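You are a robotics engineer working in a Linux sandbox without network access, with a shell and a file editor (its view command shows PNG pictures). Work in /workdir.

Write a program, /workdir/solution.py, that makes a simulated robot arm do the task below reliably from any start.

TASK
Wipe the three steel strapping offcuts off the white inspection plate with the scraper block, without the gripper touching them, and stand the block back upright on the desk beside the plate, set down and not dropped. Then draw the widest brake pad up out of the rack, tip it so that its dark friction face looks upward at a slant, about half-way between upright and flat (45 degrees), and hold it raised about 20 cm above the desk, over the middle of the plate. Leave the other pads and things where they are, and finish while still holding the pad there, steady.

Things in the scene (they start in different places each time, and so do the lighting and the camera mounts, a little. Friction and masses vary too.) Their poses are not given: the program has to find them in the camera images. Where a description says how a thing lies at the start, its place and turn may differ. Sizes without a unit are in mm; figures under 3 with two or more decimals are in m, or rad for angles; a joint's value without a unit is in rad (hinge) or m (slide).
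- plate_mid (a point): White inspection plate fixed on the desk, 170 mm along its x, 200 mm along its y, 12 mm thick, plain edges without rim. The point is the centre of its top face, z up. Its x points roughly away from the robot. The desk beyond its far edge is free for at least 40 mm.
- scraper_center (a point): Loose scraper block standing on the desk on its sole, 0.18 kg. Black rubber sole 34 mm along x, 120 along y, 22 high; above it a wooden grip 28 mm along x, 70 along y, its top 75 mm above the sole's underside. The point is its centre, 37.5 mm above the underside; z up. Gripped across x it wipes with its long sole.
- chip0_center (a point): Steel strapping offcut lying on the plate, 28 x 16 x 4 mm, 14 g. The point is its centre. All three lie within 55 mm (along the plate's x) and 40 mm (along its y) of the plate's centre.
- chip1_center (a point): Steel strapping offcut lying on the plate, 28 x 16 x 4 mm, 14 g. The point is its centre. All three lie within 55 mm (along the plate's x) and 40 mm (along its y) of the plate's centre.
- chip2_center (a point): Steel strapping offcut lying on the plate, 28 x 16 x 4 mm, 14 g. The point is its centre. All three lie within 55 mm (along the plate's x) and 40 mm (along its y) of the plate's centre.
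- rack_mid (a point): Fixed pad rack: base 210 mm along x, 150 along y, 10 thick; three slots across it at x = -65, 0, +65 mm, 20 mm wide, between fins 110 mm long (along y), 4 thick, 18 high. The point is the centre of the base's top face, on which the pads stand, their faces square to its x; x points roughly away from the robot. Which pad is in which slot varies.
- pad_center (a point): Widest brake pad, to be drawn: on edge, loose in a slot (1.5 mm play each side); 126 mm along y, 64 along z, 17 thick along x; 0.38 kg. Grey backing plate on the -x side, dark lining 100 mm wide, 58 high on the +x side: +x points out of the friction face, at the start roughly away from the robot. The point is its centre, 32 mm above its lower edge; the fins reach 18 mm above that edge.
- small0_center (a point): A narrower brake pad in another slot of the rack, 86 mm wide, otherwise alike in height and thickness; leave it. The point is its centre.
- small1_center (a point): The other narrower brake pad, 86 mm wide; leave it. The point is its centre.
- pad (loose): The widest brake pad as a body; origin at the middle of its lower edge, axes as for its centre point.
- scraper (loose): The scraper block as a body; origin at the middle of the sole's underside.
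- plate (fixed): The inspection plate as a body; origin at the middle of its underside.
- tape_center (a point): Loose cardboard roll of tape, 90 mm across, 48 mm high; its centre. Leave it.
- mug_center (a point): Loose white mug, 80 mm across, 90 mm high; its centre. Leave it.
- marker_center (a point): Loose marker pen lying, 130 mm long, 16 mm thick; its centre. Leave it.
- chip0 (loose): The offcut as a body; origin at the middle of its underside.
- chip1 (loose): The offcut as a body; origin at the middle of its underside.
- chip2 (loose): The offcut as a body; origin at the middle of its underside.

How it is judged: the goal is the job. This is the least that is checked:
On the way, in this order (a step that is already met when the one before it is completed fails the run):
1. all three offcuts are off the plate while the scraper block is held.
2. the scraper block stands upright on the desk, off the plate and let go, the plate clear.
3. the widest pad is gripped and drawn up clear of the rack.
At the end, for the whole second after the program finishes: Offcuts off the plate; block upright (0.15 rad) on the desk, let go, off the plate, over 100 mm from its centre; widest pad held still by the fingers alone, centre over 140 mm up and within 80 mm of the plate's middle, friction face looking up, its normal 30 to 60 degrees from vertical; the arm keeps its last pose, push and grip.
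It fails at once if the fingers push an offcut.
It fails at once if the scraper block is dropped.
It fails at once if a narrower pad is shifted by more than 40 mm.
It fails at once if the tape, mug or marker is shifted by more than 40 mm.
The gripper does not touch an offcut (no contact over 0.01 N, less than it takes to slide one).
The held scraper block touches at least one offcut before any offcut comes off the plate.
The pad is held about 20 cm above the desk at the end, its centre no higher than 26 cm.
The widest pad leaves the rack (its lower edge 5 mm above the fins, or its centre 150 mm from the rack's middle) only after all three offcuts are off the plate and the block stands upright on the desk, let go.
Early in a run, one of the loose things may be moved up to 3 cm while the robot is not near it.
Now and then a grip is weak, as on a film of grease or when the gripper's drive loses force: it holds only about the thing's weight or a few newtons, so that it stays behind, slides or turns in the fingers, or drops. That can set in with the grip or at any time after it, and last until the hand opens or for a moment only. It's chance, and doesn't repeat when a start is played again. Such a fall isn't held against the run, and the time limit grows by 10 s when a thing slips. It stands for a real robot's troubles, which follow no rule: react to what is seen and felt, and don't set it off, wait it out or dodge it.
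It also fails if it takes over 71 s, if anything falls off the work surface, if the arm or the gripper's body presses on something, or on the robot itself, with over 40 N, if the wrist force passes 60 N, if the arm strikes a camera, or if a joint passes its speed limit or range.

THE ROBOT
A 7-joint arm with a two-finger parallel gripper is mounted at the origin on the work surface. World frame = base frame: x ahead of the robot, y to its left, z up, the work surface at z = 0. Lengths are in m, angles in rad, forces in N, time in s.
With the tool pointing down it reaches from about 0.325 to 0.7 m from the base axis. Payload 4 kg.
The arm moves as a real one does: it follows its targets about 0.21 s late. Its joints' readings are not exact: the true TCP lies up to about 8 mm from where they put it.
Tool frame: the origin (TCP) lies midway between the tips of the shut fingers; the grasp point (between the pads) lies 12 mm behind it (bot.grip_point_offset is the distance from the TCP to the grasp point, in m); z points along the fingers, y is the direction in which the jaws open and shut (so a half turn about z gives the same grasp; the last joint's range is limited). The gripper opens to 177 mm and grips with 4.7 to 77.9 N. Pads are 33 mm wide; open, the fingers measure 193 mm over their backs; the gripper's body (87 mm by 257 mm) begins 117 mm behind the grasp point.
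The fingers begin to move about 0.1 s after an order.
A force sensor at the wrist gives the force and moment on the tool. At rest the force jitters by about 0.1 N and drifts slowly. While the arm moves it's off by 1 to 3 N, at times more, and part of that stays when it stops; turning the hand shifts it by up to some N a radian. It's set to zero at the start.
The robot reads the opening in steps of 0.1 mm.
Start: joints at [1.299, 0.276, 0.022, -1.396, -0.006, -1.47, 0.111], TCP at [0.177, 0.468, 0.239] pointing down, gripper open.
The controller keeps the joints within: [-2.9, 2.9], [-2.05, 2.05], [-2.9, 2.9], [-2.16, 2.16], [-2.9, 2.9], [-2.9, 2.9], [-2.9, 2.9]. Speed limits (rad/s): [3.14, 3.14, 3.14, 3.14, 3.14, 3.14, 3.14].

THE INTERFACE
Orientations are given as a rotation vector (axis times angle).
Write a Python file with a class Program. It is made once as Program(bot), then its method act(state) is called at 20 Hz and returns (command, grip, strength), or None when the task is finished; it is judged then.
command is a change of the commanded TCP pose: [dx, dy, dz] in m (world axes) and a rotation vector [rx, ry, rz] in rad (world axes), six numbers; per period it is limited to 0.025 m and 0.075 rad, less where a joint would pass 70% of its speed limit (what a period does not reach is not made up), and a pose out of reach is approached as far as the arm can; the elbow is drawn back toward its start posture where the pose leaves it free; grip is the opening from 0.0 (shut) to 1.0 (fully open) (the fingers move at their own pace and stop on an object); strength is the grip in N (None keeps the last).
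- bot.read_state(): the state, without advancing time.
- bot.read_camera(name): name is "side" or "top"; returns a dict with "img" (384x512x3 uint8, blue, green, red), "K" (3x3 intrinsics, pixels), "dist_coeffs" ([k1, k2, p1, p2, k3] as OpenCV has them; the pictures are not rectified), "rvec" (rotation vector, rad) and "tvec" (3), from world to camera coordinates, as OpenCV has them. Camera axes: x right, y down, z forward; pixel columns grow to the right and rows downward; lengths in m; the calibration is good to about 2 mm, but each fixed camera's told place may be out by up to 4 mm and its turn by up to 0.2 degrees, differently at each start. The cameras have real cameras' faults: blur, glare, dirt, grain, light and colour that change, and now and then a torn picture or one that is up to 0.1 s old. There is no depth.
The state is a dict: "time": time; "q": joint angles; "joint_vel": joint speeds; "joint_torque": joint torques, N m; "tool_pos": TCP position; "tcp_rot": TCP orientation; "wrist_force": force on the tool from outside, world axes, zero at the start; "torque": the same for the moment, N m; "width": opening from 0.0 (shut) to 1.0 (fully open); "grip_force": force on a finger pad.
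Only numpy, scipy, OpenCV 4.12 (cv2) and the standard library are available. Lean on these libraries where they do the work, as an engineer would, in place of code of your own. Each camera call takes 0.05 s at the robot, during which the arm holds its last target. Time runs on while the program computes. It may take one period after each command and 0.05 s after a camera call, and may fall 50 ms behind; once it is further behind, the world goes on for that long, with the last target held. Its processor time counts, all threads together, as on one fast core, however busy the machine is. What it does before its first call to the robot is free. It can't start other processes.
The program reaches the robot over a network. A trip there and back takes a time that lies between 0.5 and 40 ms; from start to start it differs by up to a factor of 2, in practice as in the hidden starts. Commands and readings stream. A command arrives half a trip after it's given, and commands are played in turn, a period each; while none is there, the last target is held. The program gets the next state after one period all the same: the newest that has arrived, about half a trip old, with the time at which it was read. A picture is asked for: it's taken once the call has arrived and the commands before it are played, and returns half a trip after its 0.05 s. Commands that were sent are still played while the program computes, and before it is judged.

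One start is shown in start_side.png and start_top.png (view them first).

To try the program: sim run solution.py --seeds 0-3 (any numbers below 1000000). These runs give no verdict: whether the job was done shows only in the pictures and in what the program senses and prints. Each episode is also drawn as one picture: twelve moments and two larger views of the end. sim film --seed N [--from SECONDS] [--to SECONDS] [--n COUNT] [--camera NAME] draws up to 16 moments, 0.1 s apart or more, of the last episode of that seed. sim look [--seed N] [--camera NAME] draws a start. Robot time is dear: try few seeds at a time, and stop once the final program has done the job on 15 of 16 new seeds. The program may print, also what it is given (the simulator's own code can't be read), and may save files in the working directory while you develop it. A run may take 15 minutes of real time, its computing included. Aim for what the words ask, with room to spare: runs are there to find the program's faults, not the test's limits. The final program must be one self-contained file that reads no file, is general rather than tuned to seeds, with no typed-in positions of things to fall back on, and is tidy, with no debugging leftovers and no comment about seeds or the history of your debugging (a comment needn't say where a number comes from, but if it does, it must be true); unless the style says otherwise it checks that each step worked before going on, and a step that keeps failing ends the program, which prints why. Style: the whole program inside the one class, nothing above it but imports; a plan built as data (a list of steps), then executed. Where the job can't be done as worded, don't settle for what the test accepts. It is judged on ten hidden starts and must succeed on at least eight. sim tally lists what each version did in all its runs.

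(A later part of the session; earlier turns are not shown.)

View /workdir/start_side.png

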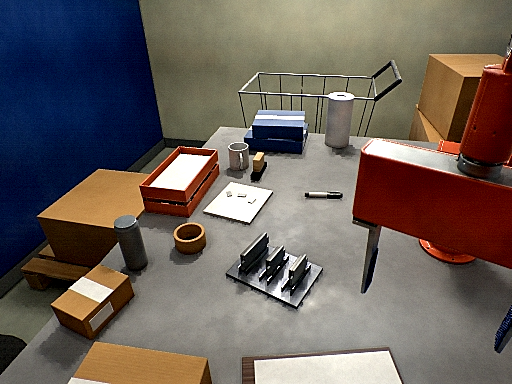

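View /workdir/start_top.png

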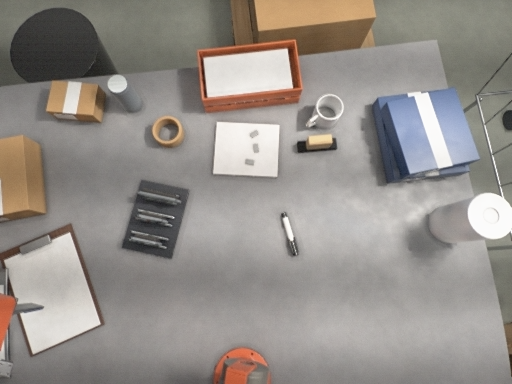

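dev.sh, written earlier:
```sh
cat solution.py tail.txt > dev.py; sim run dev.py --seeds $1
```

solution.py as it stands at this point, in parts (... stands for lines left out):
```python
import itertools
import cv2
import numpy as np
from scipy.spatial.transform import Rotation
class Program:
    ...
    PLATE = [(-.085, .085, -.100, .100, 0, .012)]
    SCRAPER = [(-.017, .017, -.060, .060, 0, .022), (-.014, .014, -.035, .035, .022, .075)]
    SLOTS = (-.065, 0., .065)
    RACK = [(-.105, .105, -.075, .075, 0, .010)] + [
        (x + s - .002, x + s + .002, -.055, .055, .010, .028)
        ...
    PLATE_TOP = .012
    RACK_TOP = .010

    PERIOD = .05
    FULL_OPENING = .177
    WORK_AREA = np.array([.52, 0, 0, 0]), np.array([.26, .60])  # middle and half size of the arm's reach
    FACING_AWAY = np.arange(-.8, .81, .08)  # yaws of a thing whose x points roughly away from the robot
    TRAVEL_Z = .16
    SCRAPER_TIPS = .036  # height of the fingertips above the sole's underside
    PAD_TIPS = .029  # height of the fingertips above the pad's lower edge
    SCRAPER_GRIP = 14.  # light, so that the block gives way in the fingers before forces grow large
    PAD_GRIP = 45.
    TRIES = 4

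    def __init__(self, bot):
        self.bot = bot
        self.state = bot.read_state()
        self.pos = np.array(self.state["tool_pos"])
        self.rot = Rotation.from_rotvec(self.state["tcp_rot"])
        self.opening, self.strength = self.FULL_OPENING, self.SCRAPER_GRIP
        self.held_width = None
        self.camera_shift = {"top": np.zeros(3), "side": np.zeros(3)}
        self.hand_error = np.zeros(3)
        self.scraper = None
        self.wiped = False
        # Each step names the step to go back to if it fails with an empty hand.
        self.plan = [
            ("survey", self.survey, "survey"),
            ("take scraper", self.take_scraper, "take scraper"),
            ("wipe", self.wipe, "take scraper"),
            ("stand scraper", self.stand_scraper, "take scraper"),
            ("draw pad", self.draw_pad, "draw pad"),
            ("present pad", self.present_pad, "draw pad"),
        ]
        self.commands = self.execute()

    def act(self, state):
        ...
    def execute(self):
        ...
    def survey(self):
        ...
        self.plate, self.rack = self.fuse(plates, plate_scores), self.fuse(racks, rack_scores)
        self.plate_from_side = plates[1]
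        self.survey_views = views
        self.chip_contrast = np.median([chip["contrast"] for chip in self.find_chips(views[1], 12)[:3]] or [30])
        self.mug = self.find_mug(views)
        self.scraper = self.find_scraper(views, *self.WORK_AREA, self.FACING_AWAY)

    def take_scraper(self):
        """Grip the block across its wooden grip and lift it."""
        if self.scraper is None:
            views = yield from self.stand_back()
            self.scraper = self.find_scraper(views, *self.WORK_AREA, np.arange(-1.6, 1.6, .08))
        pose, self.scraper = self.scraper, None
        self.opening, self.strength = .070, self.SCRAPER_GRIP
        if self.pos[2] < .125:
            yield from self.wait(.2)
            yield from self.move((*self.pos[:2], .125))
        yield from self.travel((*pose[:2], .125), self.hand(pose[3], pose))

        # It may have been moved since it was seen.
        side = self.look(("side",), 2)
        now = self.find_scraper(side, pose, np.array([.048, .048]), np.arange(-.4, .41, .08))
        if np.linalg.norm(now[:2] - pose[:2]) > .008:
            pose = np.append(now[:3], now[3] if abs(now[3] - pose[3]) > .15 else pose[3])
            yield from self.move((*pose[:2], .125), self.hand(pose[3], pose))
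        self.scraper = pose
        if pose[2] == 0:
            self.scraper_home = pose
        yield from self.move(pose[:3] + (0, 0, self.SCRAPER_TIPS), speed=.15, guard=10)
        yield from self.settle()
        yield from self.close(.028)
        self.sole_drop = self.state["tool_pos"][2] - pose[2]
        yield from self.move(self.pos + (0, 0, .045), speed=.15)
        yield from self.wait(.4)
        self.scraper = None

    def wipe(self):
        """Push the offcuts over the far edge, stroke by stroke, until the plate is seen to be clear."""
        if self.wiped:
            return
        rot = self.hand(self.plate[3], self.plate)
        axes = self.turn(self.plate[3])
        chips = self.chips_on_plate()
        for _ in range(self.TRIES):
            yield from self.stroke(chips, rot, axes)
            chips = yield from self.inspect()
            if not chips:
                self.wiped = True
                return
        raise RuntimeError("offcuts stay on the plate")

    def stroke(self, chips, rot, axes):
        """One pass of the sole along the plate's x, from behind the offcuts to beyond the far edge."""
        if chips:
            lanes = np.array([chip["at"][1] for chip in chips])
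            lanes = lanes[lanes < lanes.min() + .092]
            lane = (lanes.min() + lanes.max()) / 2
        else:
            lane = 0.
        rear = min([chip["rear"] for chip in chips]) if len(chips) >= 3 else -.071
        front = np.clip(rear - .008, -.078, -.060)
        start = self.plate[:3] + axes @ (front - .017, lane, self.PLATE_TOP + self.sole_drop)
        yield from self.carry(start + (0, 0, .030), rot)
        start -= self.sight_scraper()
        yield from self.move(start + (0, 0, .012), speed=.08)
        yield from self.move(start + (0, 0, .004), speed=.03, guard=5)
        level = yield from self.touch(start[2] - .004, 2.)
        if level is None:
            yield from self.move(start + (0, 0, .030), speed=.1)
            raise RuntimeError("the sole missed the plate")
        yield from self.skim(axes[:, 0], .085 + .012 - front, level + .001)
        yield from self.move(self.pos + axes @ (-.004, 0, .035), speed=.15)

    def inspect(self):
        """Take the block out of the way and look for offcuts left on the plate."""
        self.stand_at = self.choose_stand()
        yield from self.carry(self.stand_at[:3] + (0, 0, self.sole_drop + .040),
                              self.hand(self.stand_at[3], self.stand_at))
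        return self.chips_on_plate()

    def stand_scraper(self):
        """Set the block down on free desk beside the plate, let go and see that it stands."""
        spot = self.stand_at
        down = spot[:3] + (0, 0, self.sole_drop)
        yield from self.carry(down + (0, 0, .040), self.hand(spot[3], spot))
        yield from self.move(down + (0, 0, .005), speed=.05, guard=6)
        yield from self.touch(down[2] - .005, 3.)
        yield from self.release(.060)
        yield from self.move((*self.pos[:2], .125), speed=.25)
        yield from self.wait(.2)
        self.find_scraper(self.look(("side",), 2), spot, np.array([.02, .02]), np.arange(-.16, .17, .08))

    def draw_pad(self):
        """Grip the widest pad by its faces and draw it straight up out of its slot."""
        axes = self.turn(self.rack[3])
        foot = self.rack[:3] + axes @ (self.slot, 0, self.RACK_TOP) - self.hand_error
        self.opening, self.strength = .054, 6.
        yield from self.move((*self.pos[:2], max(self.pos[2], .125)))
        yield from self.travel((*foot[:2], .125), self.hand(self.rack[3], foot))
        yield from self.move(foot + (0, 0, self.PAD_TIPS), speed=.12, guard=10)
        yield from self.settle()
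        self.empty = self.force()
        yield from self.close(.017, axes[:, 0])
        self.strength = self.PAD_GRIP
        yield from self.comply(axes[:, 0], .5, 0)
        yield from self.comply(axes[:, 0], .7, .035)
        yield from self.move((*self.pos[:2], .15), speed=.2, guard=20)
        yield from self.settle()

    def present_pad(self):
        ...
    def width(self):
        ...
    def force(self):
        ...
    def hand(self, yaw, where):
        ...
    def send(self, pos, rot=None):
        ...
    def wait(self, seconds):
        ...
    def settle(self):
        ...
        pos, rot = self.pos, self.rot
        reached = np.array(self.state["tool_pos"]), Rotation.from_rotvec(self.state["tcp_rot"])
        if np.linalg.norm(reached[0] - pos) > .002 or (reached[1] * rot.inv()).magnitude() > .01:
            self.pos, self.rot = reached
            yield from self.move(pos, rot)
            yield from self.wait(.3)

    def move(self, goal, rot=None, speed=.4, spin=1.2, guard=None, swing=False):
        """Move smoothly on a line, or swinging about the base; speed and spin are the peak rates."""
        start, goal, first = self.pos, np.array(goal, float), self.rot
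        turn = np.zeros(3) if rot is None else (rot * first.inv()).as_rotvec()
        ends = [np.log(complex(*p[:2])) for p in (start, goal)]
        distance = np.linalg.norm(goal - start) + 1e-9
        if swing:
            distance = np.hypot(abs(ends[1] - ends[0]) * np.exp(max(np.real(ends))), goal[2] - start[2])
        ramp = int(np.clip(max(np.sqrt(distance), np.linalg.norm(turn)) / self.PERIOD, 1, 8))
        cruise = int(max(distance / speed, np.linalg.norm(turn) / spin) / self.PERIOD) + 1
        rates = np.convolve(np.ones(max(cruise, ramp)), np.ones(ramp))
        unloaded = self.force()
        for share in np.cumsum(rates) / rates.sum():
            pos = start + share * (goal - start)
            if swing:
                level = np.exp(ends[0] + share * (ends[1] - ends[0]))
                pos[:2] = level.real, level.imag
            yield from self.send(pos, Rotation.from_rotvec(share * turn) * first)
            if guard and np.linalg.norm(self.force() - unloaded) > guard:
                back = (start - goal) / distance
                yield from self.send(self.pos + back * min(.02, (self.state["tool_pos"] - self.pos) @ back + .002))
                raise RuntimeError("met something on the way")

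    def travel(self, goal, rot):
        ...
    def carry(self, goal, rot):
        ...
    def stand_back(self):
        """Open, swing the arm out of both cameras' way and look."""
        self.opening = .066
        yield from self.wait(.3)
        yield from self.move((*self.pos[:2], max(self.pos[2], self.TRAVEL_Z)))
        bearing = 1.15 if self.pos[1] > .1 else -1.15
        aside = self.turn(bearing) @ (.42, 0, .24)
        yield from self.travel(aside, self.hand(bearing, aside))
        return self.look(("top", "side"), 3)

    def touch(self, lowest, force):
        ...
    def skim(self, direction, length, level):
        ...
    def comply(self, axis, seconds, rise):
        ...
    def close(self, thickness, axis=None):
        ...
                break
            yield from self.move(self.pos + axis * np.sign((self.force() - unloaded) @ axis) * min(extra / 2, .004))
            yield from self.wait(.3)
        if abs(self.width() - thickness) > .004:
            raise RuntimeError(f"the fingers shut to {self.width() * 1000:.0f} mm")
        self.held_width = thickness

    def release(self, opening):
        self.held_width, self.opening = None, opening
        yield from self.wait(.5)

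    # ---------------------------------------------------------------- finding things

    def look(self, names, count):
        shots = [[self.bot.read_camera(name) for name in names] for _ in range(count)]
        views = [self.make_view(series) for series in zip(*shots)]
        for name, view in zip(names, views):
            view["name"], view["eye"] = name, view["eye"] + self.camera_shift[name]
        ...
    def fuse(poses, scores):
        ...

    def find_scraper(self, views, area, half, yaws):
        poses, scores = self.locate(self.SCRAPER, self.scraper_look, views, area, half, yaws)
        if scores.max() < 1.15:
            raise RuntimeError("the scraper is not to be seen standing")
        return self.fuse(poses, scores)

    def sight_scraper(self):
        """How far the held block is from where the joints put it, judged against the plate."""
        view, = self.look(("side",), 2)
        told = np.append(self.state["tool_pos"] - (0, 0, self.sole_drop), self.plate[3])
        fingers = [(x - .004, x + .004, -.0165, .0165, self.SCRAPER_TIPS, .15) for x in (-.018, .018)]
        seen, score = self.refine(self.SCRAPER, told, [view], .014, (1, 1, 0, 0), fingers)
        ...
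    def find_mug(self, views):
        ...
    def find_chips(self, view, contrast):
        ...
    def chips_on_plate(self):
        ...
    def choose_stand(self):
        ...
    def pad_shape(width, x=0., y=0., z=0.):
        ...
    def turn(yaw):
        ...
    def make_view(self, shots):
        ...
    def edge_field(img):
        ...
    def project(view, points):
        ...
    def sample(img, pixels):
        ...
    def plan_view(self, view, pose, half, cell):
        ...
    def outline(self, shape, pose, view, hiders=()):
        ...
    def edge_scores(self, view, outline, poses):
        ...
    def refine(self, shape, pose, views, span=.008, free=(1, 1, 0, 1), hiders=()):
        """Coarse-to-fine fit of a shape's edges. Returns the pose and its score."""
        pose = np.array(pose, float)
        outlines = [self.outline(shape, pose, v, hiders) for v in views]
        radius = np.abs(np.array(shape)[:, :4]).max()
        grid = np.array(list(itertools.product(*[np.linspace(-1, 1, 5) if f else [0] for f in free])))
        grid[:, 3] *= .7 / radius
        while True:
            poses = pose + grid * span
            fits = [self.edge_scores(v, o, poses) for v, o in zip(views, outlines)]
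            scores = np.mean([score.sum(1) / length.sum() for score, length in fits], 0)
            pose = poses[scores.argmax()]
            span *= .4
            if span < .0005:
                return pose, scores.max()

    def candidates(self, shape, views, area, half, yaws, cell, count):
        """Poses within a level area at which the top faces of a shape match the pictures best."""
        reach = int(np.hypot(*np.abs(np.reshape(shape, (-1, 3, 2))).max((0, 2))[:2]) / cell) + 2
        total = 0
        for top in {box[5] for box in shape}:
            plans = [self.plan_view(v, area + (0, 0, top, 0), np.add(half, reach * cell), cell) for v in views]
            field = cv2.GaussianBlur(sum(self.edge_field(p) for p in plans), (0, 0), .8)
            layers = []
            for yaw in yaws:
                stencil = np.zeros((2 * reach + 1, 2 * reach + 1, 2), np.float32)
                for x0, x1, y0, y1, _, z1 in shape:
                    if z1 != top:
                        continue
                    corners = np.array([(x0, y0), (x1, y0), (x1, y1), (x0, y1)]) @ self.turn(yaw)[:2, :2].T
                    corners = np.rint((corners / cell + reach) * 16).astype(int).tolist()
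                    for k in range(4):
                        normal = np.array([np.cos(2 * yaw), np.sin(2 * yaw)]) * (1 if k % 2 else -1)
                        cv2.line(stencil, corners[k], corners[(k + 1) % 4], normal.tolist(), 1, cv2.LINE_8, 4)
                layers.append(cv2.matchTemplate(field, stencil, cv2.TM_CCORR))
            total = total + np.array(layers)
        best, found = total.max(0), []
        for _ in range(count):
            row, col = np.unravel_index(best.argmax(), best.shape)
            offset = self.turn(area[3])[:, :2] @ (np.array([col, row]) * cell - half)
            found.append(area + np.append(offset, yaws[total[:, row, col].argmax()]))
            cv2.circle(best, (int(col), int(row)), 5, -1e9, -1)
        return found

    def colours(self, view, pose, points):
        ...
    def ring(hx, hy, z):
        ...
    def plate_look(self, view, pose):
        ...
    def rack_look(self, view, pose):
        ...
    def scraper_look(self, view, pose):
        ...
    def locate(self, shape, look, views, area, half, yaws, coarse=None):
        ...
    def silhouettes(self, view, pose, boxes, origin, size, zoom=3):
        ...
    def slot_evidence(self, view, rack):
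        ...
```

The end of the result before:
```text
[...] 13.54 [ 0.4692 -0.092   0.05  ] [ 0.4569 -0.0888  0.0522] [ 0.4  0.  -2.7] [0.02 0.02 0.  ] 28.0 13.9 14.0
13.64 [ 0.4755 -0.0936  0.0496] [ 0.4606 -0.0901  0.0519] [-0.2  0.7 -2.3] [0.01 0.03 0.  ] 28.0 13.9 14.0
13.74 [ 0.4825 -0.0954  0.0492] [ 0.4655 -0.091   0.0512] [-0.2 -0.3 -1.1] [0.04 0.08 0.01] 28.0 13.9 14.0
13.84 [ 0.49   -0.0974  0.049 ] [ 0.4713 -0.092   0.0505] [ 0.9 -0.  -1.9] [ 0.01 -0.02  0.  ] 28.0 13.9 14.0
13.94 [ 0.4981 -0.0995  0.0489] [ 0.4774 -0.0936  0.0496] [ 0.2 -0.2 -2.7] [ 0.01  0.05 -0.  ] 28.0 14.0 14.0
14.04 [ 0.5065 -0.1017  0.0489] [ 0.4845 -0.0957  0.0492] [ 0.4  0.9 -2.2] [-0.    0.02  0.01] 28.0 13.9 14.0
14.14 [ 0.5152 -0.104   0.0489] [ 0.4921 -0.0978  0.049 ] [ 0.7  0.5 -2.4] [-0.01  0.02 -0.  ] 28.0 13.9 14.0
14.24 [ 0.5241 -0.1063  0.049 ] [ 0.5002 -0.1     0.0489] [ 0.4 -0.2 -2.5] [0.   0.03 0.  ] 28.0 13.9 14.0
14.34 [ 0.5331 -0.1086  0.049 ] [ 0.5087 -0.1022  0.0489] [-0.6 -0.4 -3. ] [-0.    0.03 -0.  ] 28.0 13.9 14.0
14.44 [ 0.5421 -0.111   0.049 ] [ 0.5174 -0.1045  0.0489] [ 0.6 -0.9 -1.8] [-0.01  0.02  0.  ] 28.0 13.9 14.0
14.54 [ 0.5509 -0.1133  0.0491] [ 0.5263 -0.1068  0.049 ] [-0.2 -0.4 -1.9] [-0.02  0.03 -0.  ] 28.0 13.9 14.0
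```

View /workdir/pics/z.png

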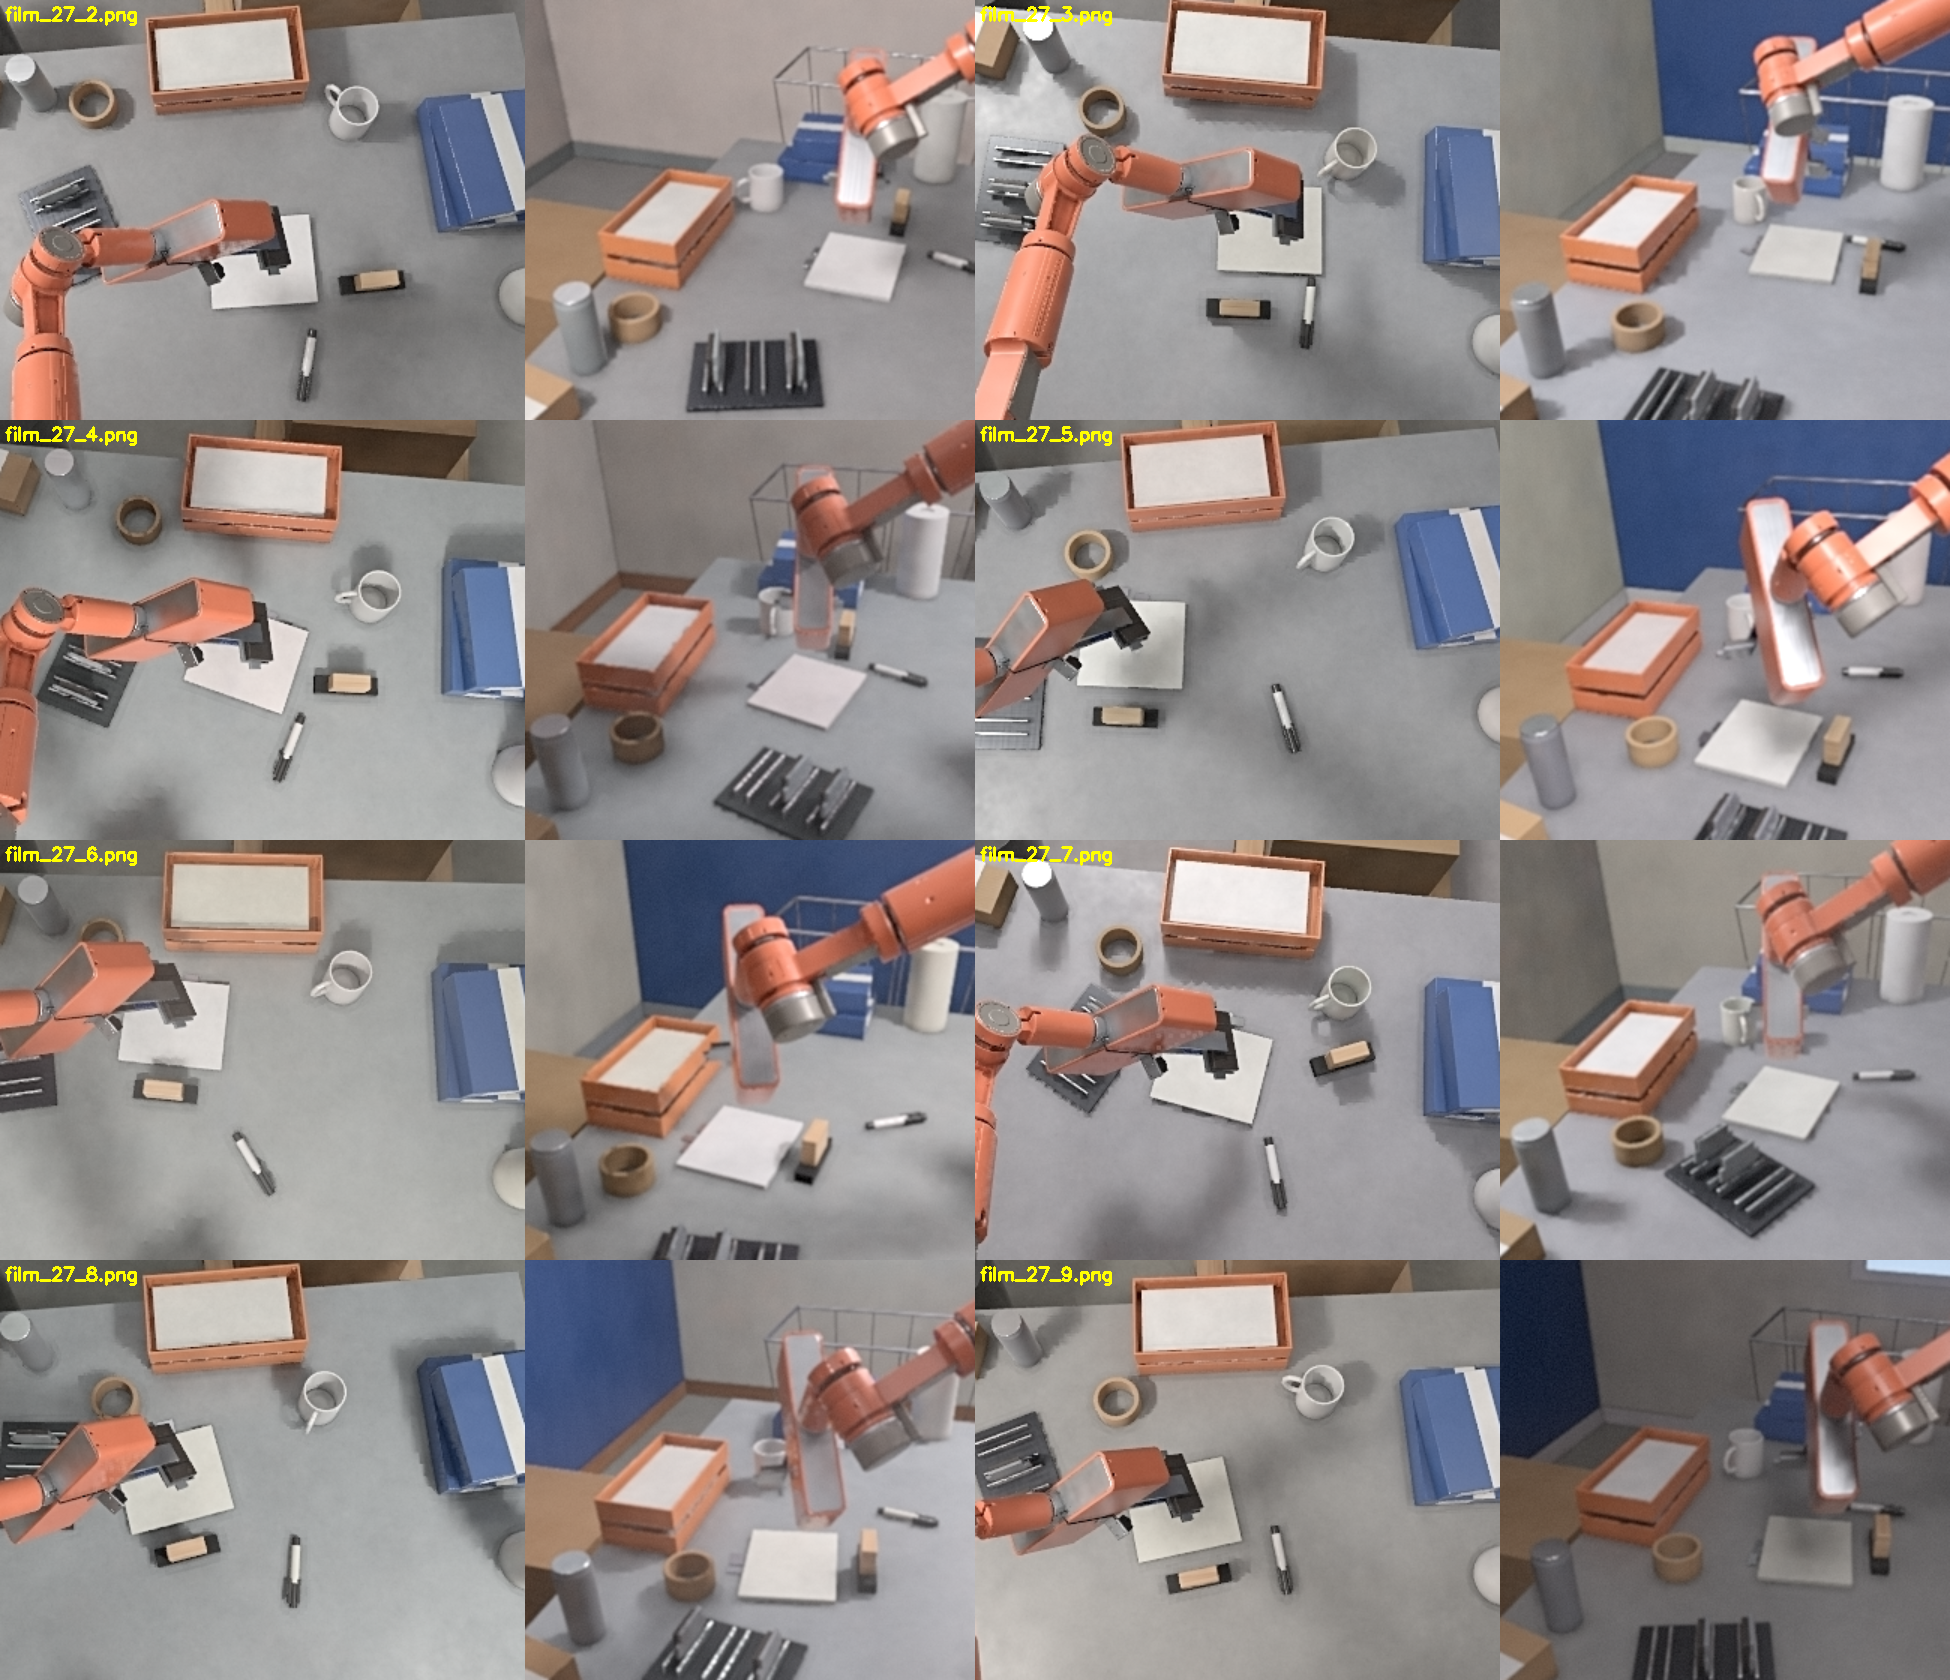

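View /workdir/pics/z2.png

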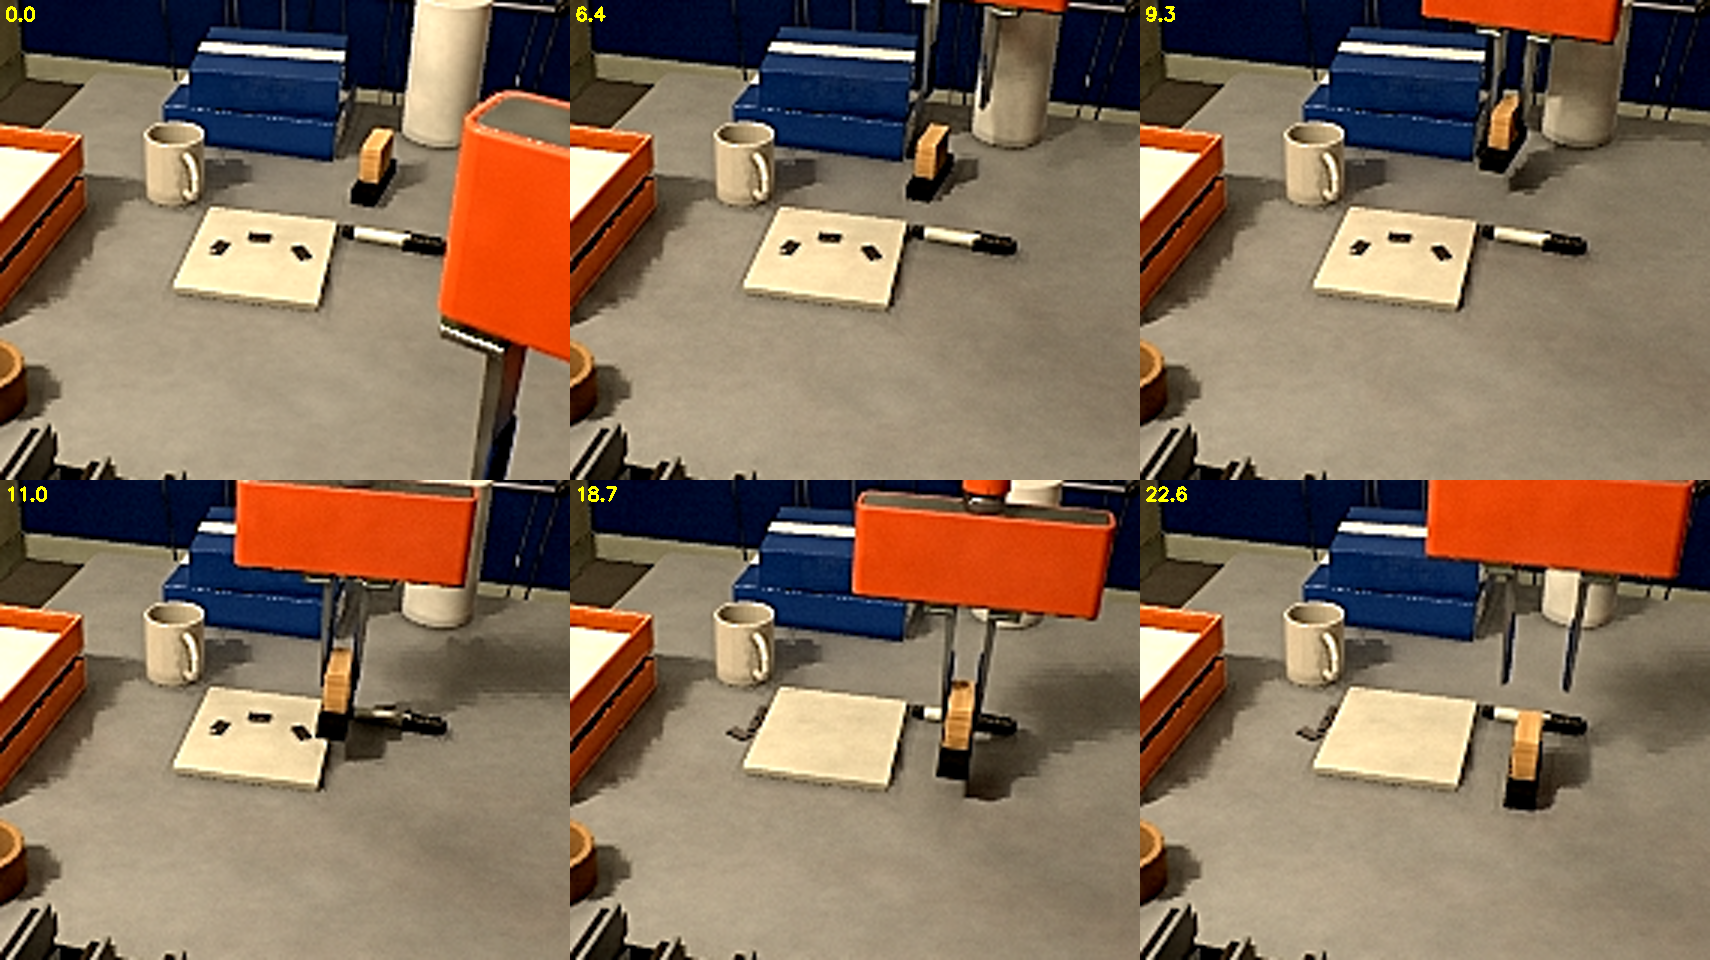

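```bash
cd /workdir; cat > e1.py <<'E'
exec(open('ed.py').read())
rep('''    TRAVEL_Z = .16
''','''    HOVER_Z = .125  # fingertips clear of the block, the mug and the pads
    CARRY_Z = .058  # height of the sole while the block is carried
''')
func('take_scraper','''
    def take_scraper(self):
        """Grip the block across its wooden grip and lift it."""
        self.opening, self.strength = .070, self.SCRAPER_GRIP
        if self.scraper is None:
            self.scraper = self.search_scraper((yield from self.stand_back()))
        pose, self.scraper = self.scraper, None
        yield from self.rise(self.HOVER_Z)
        yield from self.travel((*pose[:2], self.HOVER_Z), self.hand(pose[3], pose))

        # It may have been moved since it was seen.
        now = self.find_scraper(self.look(("side",), 2), pose, (.048, .048), np.arange(-.4, .41, .08))
        if np.linalg.norm(now[:2] - pose[:2]) > .008:
            pose = np.append(now[:3], now[3] if abs(now[3] - pose[3]) > .15 else pose[3])
            yield from self.move((*pose[:2], self.HOVER_Z), self.hand(pose[3], pose))
        if self.scraper_home is None:
            self.scraper_home = pose
        yield from self.move(pose[:3] + (0, 0, self.SCRAPER_TIPS), speed=.15, guard=10)
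        yield from self.settle()
        yield from self.close(.028)
        self.sole_drop = self.state["tool_pos"][2] - pose[2]
        self.scraper = pose  # where it is if it stays behind
        yield from self.move(self.pos + (0, 0, self.CARRY_Z - pose[2]), speed=.15)
        yield from self.wait(.4)
        self.scraper = None
''')
func('wipe','''
    def wipe(self):
        """Push the offcuts over the far edge, stroke by stroke, until the plate is seen to be clear."""
        chips = self.chips_on_plate()
        for _ in range(self.TRIES):
            if chips or not self.stroked:
                yield from self.stroke(chips)
            yield from self.carry(self.choose_stand())
            chips = self.chips_on_plate()
            if not chips:
                return
        raise RuntimeError("offcuts stay on the plate")
''')
func('stroke','''
    def stroke(self, chips):
        """One pass of the sole along the plate's x, from behind the offcuts to beyond the far edge."""
        axes = self.turn(self.plate[3])
        lanes = np.array([chip["at"][1] for chip in chips] or [0.])
        lanes = lanes[lanes < lanes.min() + .092]
        rear = min(chip["rear"] for chip in chips) if len(chips) >= 3 else -.071
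        front = np.clip(rear - .008, -.078, -.060)
        sole = self.plate[:3] + axes @ (front - .017, (lanes.min() + lanes.max()) / 2, self.PLATE_TOP)
        yield from self.carry(np.append(sole, self.plate[3]))
        yield from self.move(self.pos - self.sight_scraper())
        expected = sole[2] + self.sole_drop
        level = yield from self.land(expected)
        if level > expected + .0025:
            yield from self.stand_scraper()
            raise RuntimeError("the sole did not come down flat on the plate")
        level = max(level, expected - .001) + .0012
        yield from self.move((*self.pos[:2], level + .005))
        yield from self.move((*self.pos[:2], level))
        yield from self.skim(axes[:, 0], .085 + .016 - front)
        self.stroked = True
        yield from self.move(self.pos + axes @ (-.035, 0, .008))
''')
i=s.index("    def inspect(");j=s.index("    def stand_scraper(");s=s[:i]+s[j:]
func('stand_scraper','''
    def stand_scraper(self):
        """Set the block down on free desk beside the plate, let go and see that it stands."""
        spot = self.choose_stand()
        yield from self.carry(spot)
        yield from self.land(self.sole_drop)
        self.held_width, self.opening = None, .060
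        yield from self.wait(.45)
        yield from self.rise(self.HOVER_Z)
        yield from self.wait(.2)
        self.scraper = self.find_scraper(self.look(("side",), 2), spot, (.024, .024), np.arange(-.16, .17, .08))
''')
func('carry','''
    def rise(self, height):
        if self.pos[2] < height - .002:
            yield from self.move((*self.pos[:2], height), speed=.25)

    def carry(self, pose):
        """Carry the block to above a pose, over the mug's rim if the mug is near the way."""
        goal = np.append(pose[:2], self.sole_drop + self.CARRY_Z)
        if np.linalg.norm(goal - self.pos) < .003:
            return
        way = np.linspace(self.pos[:2], goal[:2], 20)
        high = self.mug is None or np.linalg.norm(way - self.mug, axis=1).min() < .12
        z = self.sole_drop + .105 if high else goal[2]
        yield from self.rise(z)
        yield from self.move((*goal[:2], z), self.hand(pose[3], pose), speed=.25)
        yield from self.move(goal)
        yield from self.settle()
''')
rep('''        yield from self.move((*self.pos[:2], max(self.pos[2], self.TRAVEL_Z)))
''','''        yield from self.rise(self.HOVER_Z + .02)
''')
rep('''        yield from self.move((*self.pos[:2], max(self.pos[2], .125)))
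        yield from self.travel((*foot[:2], .125)''','''        yield from self.rise(self.HOVER_Z)
        yield from self.travel((*foot[:2], self.HOVER_Z)''')
rep("(*self.pos[:2], .15), speed=.2, guard=20","(*self.pos[:2], .18), speed=.2, guard=20")
func('touch','''
    def land(self, expected):
        """Go down, ever slower, until something pushes back near or above the expected height.

        Returns the height reached."""
        unloaded = self.force()[2]
        speed = 0.
        while self.pos[2] > expected - .004:
            speed = np.clip(1.8 * (self.state["tool_pos"][2] - expected - .002), .004, min(.05, speed + .01))
            yield from self.send(self.pos - (0, 0, speed * self.PERIOD))
            if self.force()[2] - unloaded > (2.5 if speed < .008 else 5):
                break
        level = self.state["tool_pos"][2]
        yield from self.send(np.append(self.pos[:2], level))
        return level
''')
func('skim','''
    def skim(self, direction, length):
        """Slide along at the present height, rising wherever the sole bears on the plate."""
        yield from self.wait(.3)
        start, unloaded = self.pos, self.force()
        level, trim = start[2], 0.
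        for share in self.profile(length / .07, .3):
            if self.force()[2] - unloaded[2] > 5:
                level += .0001
            trim = np.clip(trim + .04 * (level - self.state["tool_pos"][2]), -.0007, .0007)
            yield from self.send(np.append((start + direction * length * share)[:2], level + trim))
        yield from self.wait(.3)
''')
rep('''        ramp = int(np.clip(max(np.sqrt(distance), np.linalg.norm(turn)) / self.PERIOD, 1, 8))
        cruise = int(max(distance / speed, np.linalg.norm(turn) / spin) / self.PERIOD) + 1
        rates = np.convolve(np.ones(max(cruise, ramp)), np.ones(ramp))
        unloaded = self.force()
        for share in np.cumsum(rates) / rates.sum():
''','''        angle = np.linalg.norm(turn)
        unloaded = self.force()
        for share in self.profile(max(distance / speed, angle / spin), min(.4, max(np.sqrt(distance), angle))):
''')
rep('''    def move(self''','''    def profile(self, cruise, ramp):
        """Share of the way after each period, for a trapezoid of speed with these times."""
        ramp = max(1, int(ramp / self.PERIOD))
        rates = np.convolve(np.ones(max(int(cruise / self.PERIOD) + 1, ramp)), np.ones(ramp))
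        return np.cumsum(rates) / rates.sum()

    def move(self''')
i=s.index("    def release(");j=s.index("    # ---------------------------------------------------------------- finding");s=s[:i]+s[j:]
rep('''        self.scraper = None
        self.wiped = False
''','''        self.scraper = self.scraper_home = None
        self.stroked = False
''')
func('sight_scraper','''
    def search_scraper(self, views):
        """The block wherever it stands, on the desk or on the plate."""
        pose = self.find_scraper(views, *self.WORK_AREA, np.arange(-1.6, 1.6, .08))
        if self.over_plate(pose):
            pose = self.find_scraper(views, pose + (0, 0, self.PLATE_TOP, 0), (.024, .024), np.arange(-.16, .17, .08))
        return pose

    def over_plate(self, pose):
        return (np.abs((pose[:3] - self.plate[:3]) @ self.turn(self.plate[3]))[:2] < (.085, .100)).all()

    def sight_scraper(self):
        """How far the held block is from where the joints put it, along the plate's x."""
        view, = self.look(("side",), 2)
        told = np.append(self.state["tool_pos"] - (0, 0, self.sole_drop), self.plate[3])
        fingers = [(x - .004, x + .004, -.0165, .0165, self.SCRAPER_TIPS, .15) for x in (-.018, .018)]
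        seen, score = self.refine(self.SCRAPER, told, [view], .010, (1, .4, 0, 0), fingers)
        if score > .5:
            across = self.turn(self.plate[3])[:, 0]
            self.hand_error = across * ((seen - told - self.plate_from_side + self.plate)[:3] @ across)
        return self.hand_error
''')
rep("np.linspace(-1, 1, 5) if f else","np.linspace(-f, f, 5) if f else")
rep("np.array([col, row]) * cell - half","np.array([col, row]) * cell - half")
save()
t=open('tail.txt').read()
t=t.replace('''    def touch(s,lo,f):
        r=yield from super().touch(lo,f); s.p('touch',r and round((r-lo)*1000,1)); return r''','''    def land(s,lo):
        r=yield from super().land(lo); s.p('land',round((r-lo)*1000,1)); return r''').replace("])-a[2]","])-s.log[n][1][2]")
open('tail.txt','w').write(t)
E
python3 e1.py
cat > drop.txt <<'E'

import random
Base2=Program
class Program(Base2):
    def survey(s):
        yield from super().survey()
    def wipe(s): yield from ()
    def take_scraper(s): yield from ()
    def stand_scraper(s): yield from ()
    def present_pad(s):
        g=super().present_pad(); n=random.Random(int(s.tag)).randint(0,60); s.p('drop after',n)
        for k,c in enumerate(g):
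            if k==n: s.opening=.03; s.held_width=None; s.p('drop at',s.state['tool_pos'])
            yield c
            if k==n+4: break
        yield from s.wait(.5)
        yield from s.stand_back()
E
cat solution.py tail.txt drop.txt > dev2.py; sim run dev2.py --seeds 20-27 | grep -v -e scraper -e peaks -e printed -e closed -e done; sh dev.sh 10-13
```

```text
seed 20: ran (15.87 s, 1.16 s of it while the program computed)
    log 352332
      0.0 plate [ 0.5013 -0.2074  0.      0.015 ] rack [ 0.496   0.2721  0.     -0.3254] -0.065 scr [ 0.5672 -0.4098  0.      0.0717]
      9.1 drop after 21
      10.1 drop at [0.4553 0.1378 0.1852]
    end [ 0.1714 -0.3832  0.2391] [-0.7015  0.1716 -0.3759 -1.5506  0.0634 -1.4321 -1.5015] [ 2.6959 -0.3295 -0.1051] [-0.003  -0.0318  0.0604] 0.06597091319052986
seed 21: ran (16.0 s, 1.14 s of it while the program computed)
    log 352332
      0.0 plate [ 0.5989 -0.1179  0.     -0.248 ] rack [ 0.4185  0.1456  0.     -0.5991] 0.065 scr [ 0.447  -0.2776  0.      0.0451]
      9.2 drop after 21
      10.3 drop at [0.5333 0.0009 0.1914]
    end [ 0.1716 -0.3834  0.2401] [-0.7529  0.1572 -0.3125 -1.5583  0.0487 -1.4337 -1.4893] [ 0.7221 -0.7252  0.2667] [0.0199 0.0182 0.0234] 0.06597091319052986
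seed 22: ran (17.44 s, 1.08 s of it while the program computed)
    log 351332
      0.0 plate [ 0.6604 -0.0161  0.      0.0918] rack [0.6135 0.3388 0.     0.078 ] -0.065 scr [ 0.5351 -0.3564  0.      0.2443]
      8.9 drop after 46
      11.2 drop at [ 0.6581 -0.0074  0.199 ]
    end [ 0.1719 -0.3832  0.2415] [-0.7476  0.1571 -0.318  -1.5549  0.0498 -1.4367 -1.489 ] [-0.5346  0.7801  0.281 ] [0.0187 0.0063 0.0327] 0.06597091319052986
seed 23: ran (19.2 s, 1.15 s of it while the program computed)
    log 355332
      0.0 plate [ 0.5472  0.0401  0.     -0.2324] rack [0.4122 0.3076 0.     0.4003] 0.065 scr [ 0.456  -0.2483  0.      0.1381]
    7.1 s: 'draw pad' failed: it slipped out of the fingers
      11.9 drop after 26
      13.2 drop at [0.5056 0.2036 0.1882]
    end [0.1722 0.3826 0.2397] [ 1.2203  0.0901  0.0604 -1.6194 -0.0064 -1.4324 -1.4404] [-4.3521  2.8018 -0.0404] [-0.018  -0.0027 -0.1833] 0.06597091319052986
seed 24: ran (16.3 s, 1.08 s of it while the program computed)
    log 484358
      0.0 plate [ 0.5945 -0.1556  0.      0.0015] rack [ 0.4875  0.1894  0.     -0.0946] 0.065 scr [ 0.4027 -0.2977  0.     -0.2303]
      8.9 drop after 31
      10.5 drop at [ 0.5762 -0.0195  0.1941]
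    end [ 0.1708 -0.3839  0.2406] [-0.7451  0.1603 -0.3251 -1.5545  0.0514 -1.4354 -1.4932] [ 0.7986  1.3865 -0.1746] [ 0.009  -0.016  -0.0346] 0.06597091319052986
seed 25: ran (15.84 s, 1.0 s of it while the program computed)
    log 220359
      0.0 plate [ 0.6427 -0.1451  0.     -0.075 ] rack [0.5046 0.1868 0.     0.1089] 0.065 scr [ 0.4524 -0.4092  0.     -0.4328]
      8.8 drop after 17
      9.7 drop at [0.5844 0.1235 0.1859]
    end [ 0.1719 -0.3834  0.2416] [-0.7602  0.1539 -0.3026 -1.557   0.0461 -1.4365 -1.4864] [-0.7661  0.5545  0.261 ] [-0.0204 -0.0278 -0.0048] 0.06597091319052986
seed 26: ran (16.77 s, 1.02 s of it while the program computed)
    log 423360
      0.0 plate [ 0.5724 -0.0134  0.      0.1256] rack [0.4589 0.2771 0.     0.4575] 0.065 scr [ 0.4042 -0.4201  0.      0.24  ]
      8.1 drop after 57
      10.9 drop at [ 0.5735 -0.014   0.198 ]
    end [ 0.1722 -0.3838  0.2398] [-0.6974  0.174  -0.3797 -1.5467  0.064  -1.4338 -1.5021] [ 0.002  -0.652  -0.4506] [ 0.0119 -0.0225  0.0157] 0.06597091319052986
seed 27: ran (15.9 s, 1.06 s of it while the program computed)
    log 061383
      0.0 plate [ 0.6072 -0.0088  0.     -0.1029] rack [0.4538 0.2815 0.     0.1407] -0.065 scr [ 0.5369 -0.2752  0.      0.2918]
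      8.3 drop after 31
      9.9 drop at [0.5209 0.106  0.1932]
    end [ 0.1718 -0.383   0.2415] [-0.71    0.167  -0.3638 -1.548   0.0601 -1.4371 -1.4979] [-0.9132 -1.0102 -0.2653] [-0.0321  0.0373 -0.0052] 0.06597091319052986
seed 20 drawn, picture: /workdir/pics/film_35_20.png
seed 21 drawn, picture: /workdir/pics/film_35_21.png
seed 22 drawn, picture: /workdir/pics/film_35_22.png
seed 23 drawn, picture: /workdir/pics/film_35_23.png
seed 24 drawn, picture: /workdir/pics/film_35_24.png
seed 25 drawn, picture: /workdir/pics/film_35_25.png
seed 26 drawn, picture: /workdir/pics/film_35_26.png
seed 27 drawn, picture: /workdir/pics/film_35_27.png
8 run
seed 10: ran (34.74 s, 1.16 s of it while the program computed)
  peaks (forces smoothed over 0.04 s; joint_speed as a share of its limit): {'wrist_N': 6.64, 'joint_speed': 0.39}
  printed:
    log 449413
      0.0 scraper [ 0.4215 -0.2681  0.      0.0216]
      0.0 plate [ 0.6505 -0.0011  0.     -0.2136] rack [0.5754 0.2898 0.     0.2969] 0.065 scr [ 0.4215 -0.2681  0.      0.0216]
      5.8 scraper [ 0.422  -0.2693  0.      0.0074]
      7.7 closed 0.0281 [-0.3 -0.5  2.7]
      8.6 chips [([-0.045, -0.029], 162, 732), ([0.051, 0.017], 156, 732), ([0.004, 0.033], 152, 656)]
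      10.8 sight [ 0.0033 -0.0007  0.    ]
      13.2 land -0.5
      16.5 skim F [-1.4 -1.2 -3. ] [1.  0.9 3. ] z [-1.3  0.6  0.2  0.1  0.1  0.  -0.  -0.1]
      18.5 chips []
      21.0 land 0.0
      22.2 scraper [ 0.5172  0.0254  0.     -0.2136]
      26.3 closed 0.0169 [ 0.3 -1.1  1.5]
    33.4 s: done
    end [ 0.6514 -0.0031  0.1979] [ 0.7139  0.6617 -0.3631 -1.4098 -0.6174 -1.1823  0.267 ] [ 0.6594 -0.3656 -4.4885] [1.3777 0.6137 0.017 ] 0.016833957158962798
seed 11: ran (33.54 s, 1.09 s of it while the program computed)
  peaks (forces smoothed over 0.04 s; joint_speed as a share of its limit): {'wrist_N': 6.56, 'joint_speed': 0.38}
  printed:
    log 519413
      0.0 scraper [ 0.426  -0.2848  0.     -0.0054]
      0.0 plate [ 0.5833 -0.1969  0.     -0.278 ] rack [ 0.5332  0.1331  0.     -0.2419] 0.065 scr [ 0.426  -0.2848  0.     -0.0054]
      5.8 scraper [ 0.4296 -0.2861  0.      0.0671]
      7.7 closed 0.028 [ 0.8 -0.1  3.6]
      8.6 chips [([0.008, 0.007], 133, 840), ([-0.048, 0.029], 123, 588), ([0.052, -0.02], 105, 740)]
      10.1 sight [ 0.0005 -0.0001  0.    ]
      12.5 land -0.3
      15.8 skim F [-2.2 -0.9 -2.2] [0.7 1.6 6.7] z [-1.2 -1.1  0.2  0.5  0.4  0.2  0.2 -0. ]
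      17.9 chips []
      20.4 land -0.0
      21.7 scraper [ 0.4266 -0.2867  0.      0.0559]
      25.4 closed 0.0169 [-0.  -0.   1.8]
    32.2 s: done
    end [ 0.5835 -0.1991  0.1979] [ 0.4232  0.588  -0.3417 -1.5254 -0.6549 -1.1784  0.3336] [-1.275   3.0117 -4.6367] [1.5496 0.1554 0.0368] 0.016833957158962798
seed 12: ran (36.36 s, 1.12 s of it while the program computed)
  peaks (forces smoothed over 0.04 s; joint_speed as a share of its limit): {'wrist_N': 6.91, 'joint_speed': 0.32}
  printed:
    log 442413
      0.0 scraper [ 0.5174 -0.3622  0.     -0.047 ]
      0.0 plate [ 0.4801  0.0635  0.     -0.1939] rack [0.5491 0.3504 0.     0.4399] -0.065 scr [ 0.5174 -0.3622  0.     -0.047 ]
      6.4 scraper [ 0.5067 -0.3557  0.     -0.0283]
      8.4 closed 0.028 [-1.6  0.7  3.2]
      9.3 chips [([-0.047, -0.023], 155, 1044), ([0.008, 0.025], 136, 1036), ([0.047, -0.02], 128, 1044)]
      13.0 sight [ 0.0022 -0.0004  0.    ]
      15.1 land 0.9
      18.4 skim F [-1.5 -1.1 -2.6] [ 0.4  0.6 -0.8] z [-1.2  0.6  0.2  0.2 -0.  -0.   0.  -0. ]
      21.1 chips []
      23.2 land 1.0
      24.5 scraper [ 0.3393  0.1345  0.     -0.172 ]
      27.9 closed 0.0169 [-0.1 -0.2  1.8]
    35.0 s: done
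    end [0.4811 0.0617 0.198 ] [ 1.0519  0.3422 -0.306  -1.8798 -0.7152 -1.2231  0.555 ] [ 0.0332  0.2065 -4.5888] [ 1.317   0.8165 -0.007 ] 0.016833957158962798
seed 13: ran (48.59 s, 1.07 s of it while the program computed)
  peaks (forces smoothed over 0.04 s; joint_speed as a share of its limit): {'wrist_N': 14.78, 'joint_speed': 0.32}
  printed:
    log 522413
      0.0 scraper [ 0.4468 -0.3056  0.     -0.1756]
      0.0 plate [ 0.5519 -0.1088  0.     -0.1426] rack [0.4773 0.3059 0.     0.0921] -0.065 scr [ 0.4468 -0.3056  0.     -0.1756]
      6.0 scraper [ 0.4421 -0.3339  0.     -0.1673]
      8.0 closed 0.0279 [ 0.6 -0.   3.1]
      8.9 chips [([-0.051, 0.032], 166, 684), ([0.047, -0.006], 159, 772), ([0.008, 0.036], 147, 732)]
      10.8 sight [-0.0006  0.0001 -0.    ]
      12.4 land 5.0
      15.2 land 4.8
      16.4 scraper [ 0.4064 -0.0869  0.     -0.1352]
    16.4 s: 'wipe' failed: the sole did not come down flat on the plate
      17.0 scraper [ 0.4066 -0.0867  0.     -0.1322]
      18.8 closed 0.028 [-0.5  0.1  1.5]
      18.9 WEAK 7.0 [ 0.4062 -0.087   0.036 ]
    19.4 s: 'take scraper' failed: it slipped out of the fingers
      19.4 weak over 0.0 [ 0.4061 -0.0864  0.0764]
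      20.1 scraper [ 0.407  -0.087   0.     -0.1247]
      21.9 closed 0.028 [-0.1  0.2  1.2]
      22.9 chips [([0.047, -0.006], 161, 772), ([-0.051, 0.032], 160, 680), ([0.008, 0.036], 146, 724)]
      23.9 sight [ 0.0018 -0.0003  0.    ]
      26.3 land -0.2
      29.6 skim F [-0.9 -1.1 -3.1] [1.4 0.6 3.1] z [-1.2  0.7  0.2  0.1  0.1  0.   0.  -0.1]
      31.7 chips []
      34.1 land 0.0
      35.4 scraper [ 0.4063 -0.0886  0.     -0.1367]
      40.2 closed 0.0169 [ 0.6 -0.8 -1.9]
    47.3 s: done
    end [ 0.5524 -0.1109  0.1979] [ 0.6227  0.4884 -0.3345 -1.6796 -0.6865 -1.1814  0.4222] [ 1.6427  2.9603 -6.0672] [ 1.5025  0.3102 -0.0783] 0.016833957158962798
seed 10 drawn, picture: /workdir/pics/film_39_10.png
seed 11 drawn, picture: /workdir/pics/film_39_11.png
seed 12 drawn, picture: /workdir/pics/film_39_12.png
seed 13 drawn, picture: /workdir/pics/film_39_13.png
4 run
```

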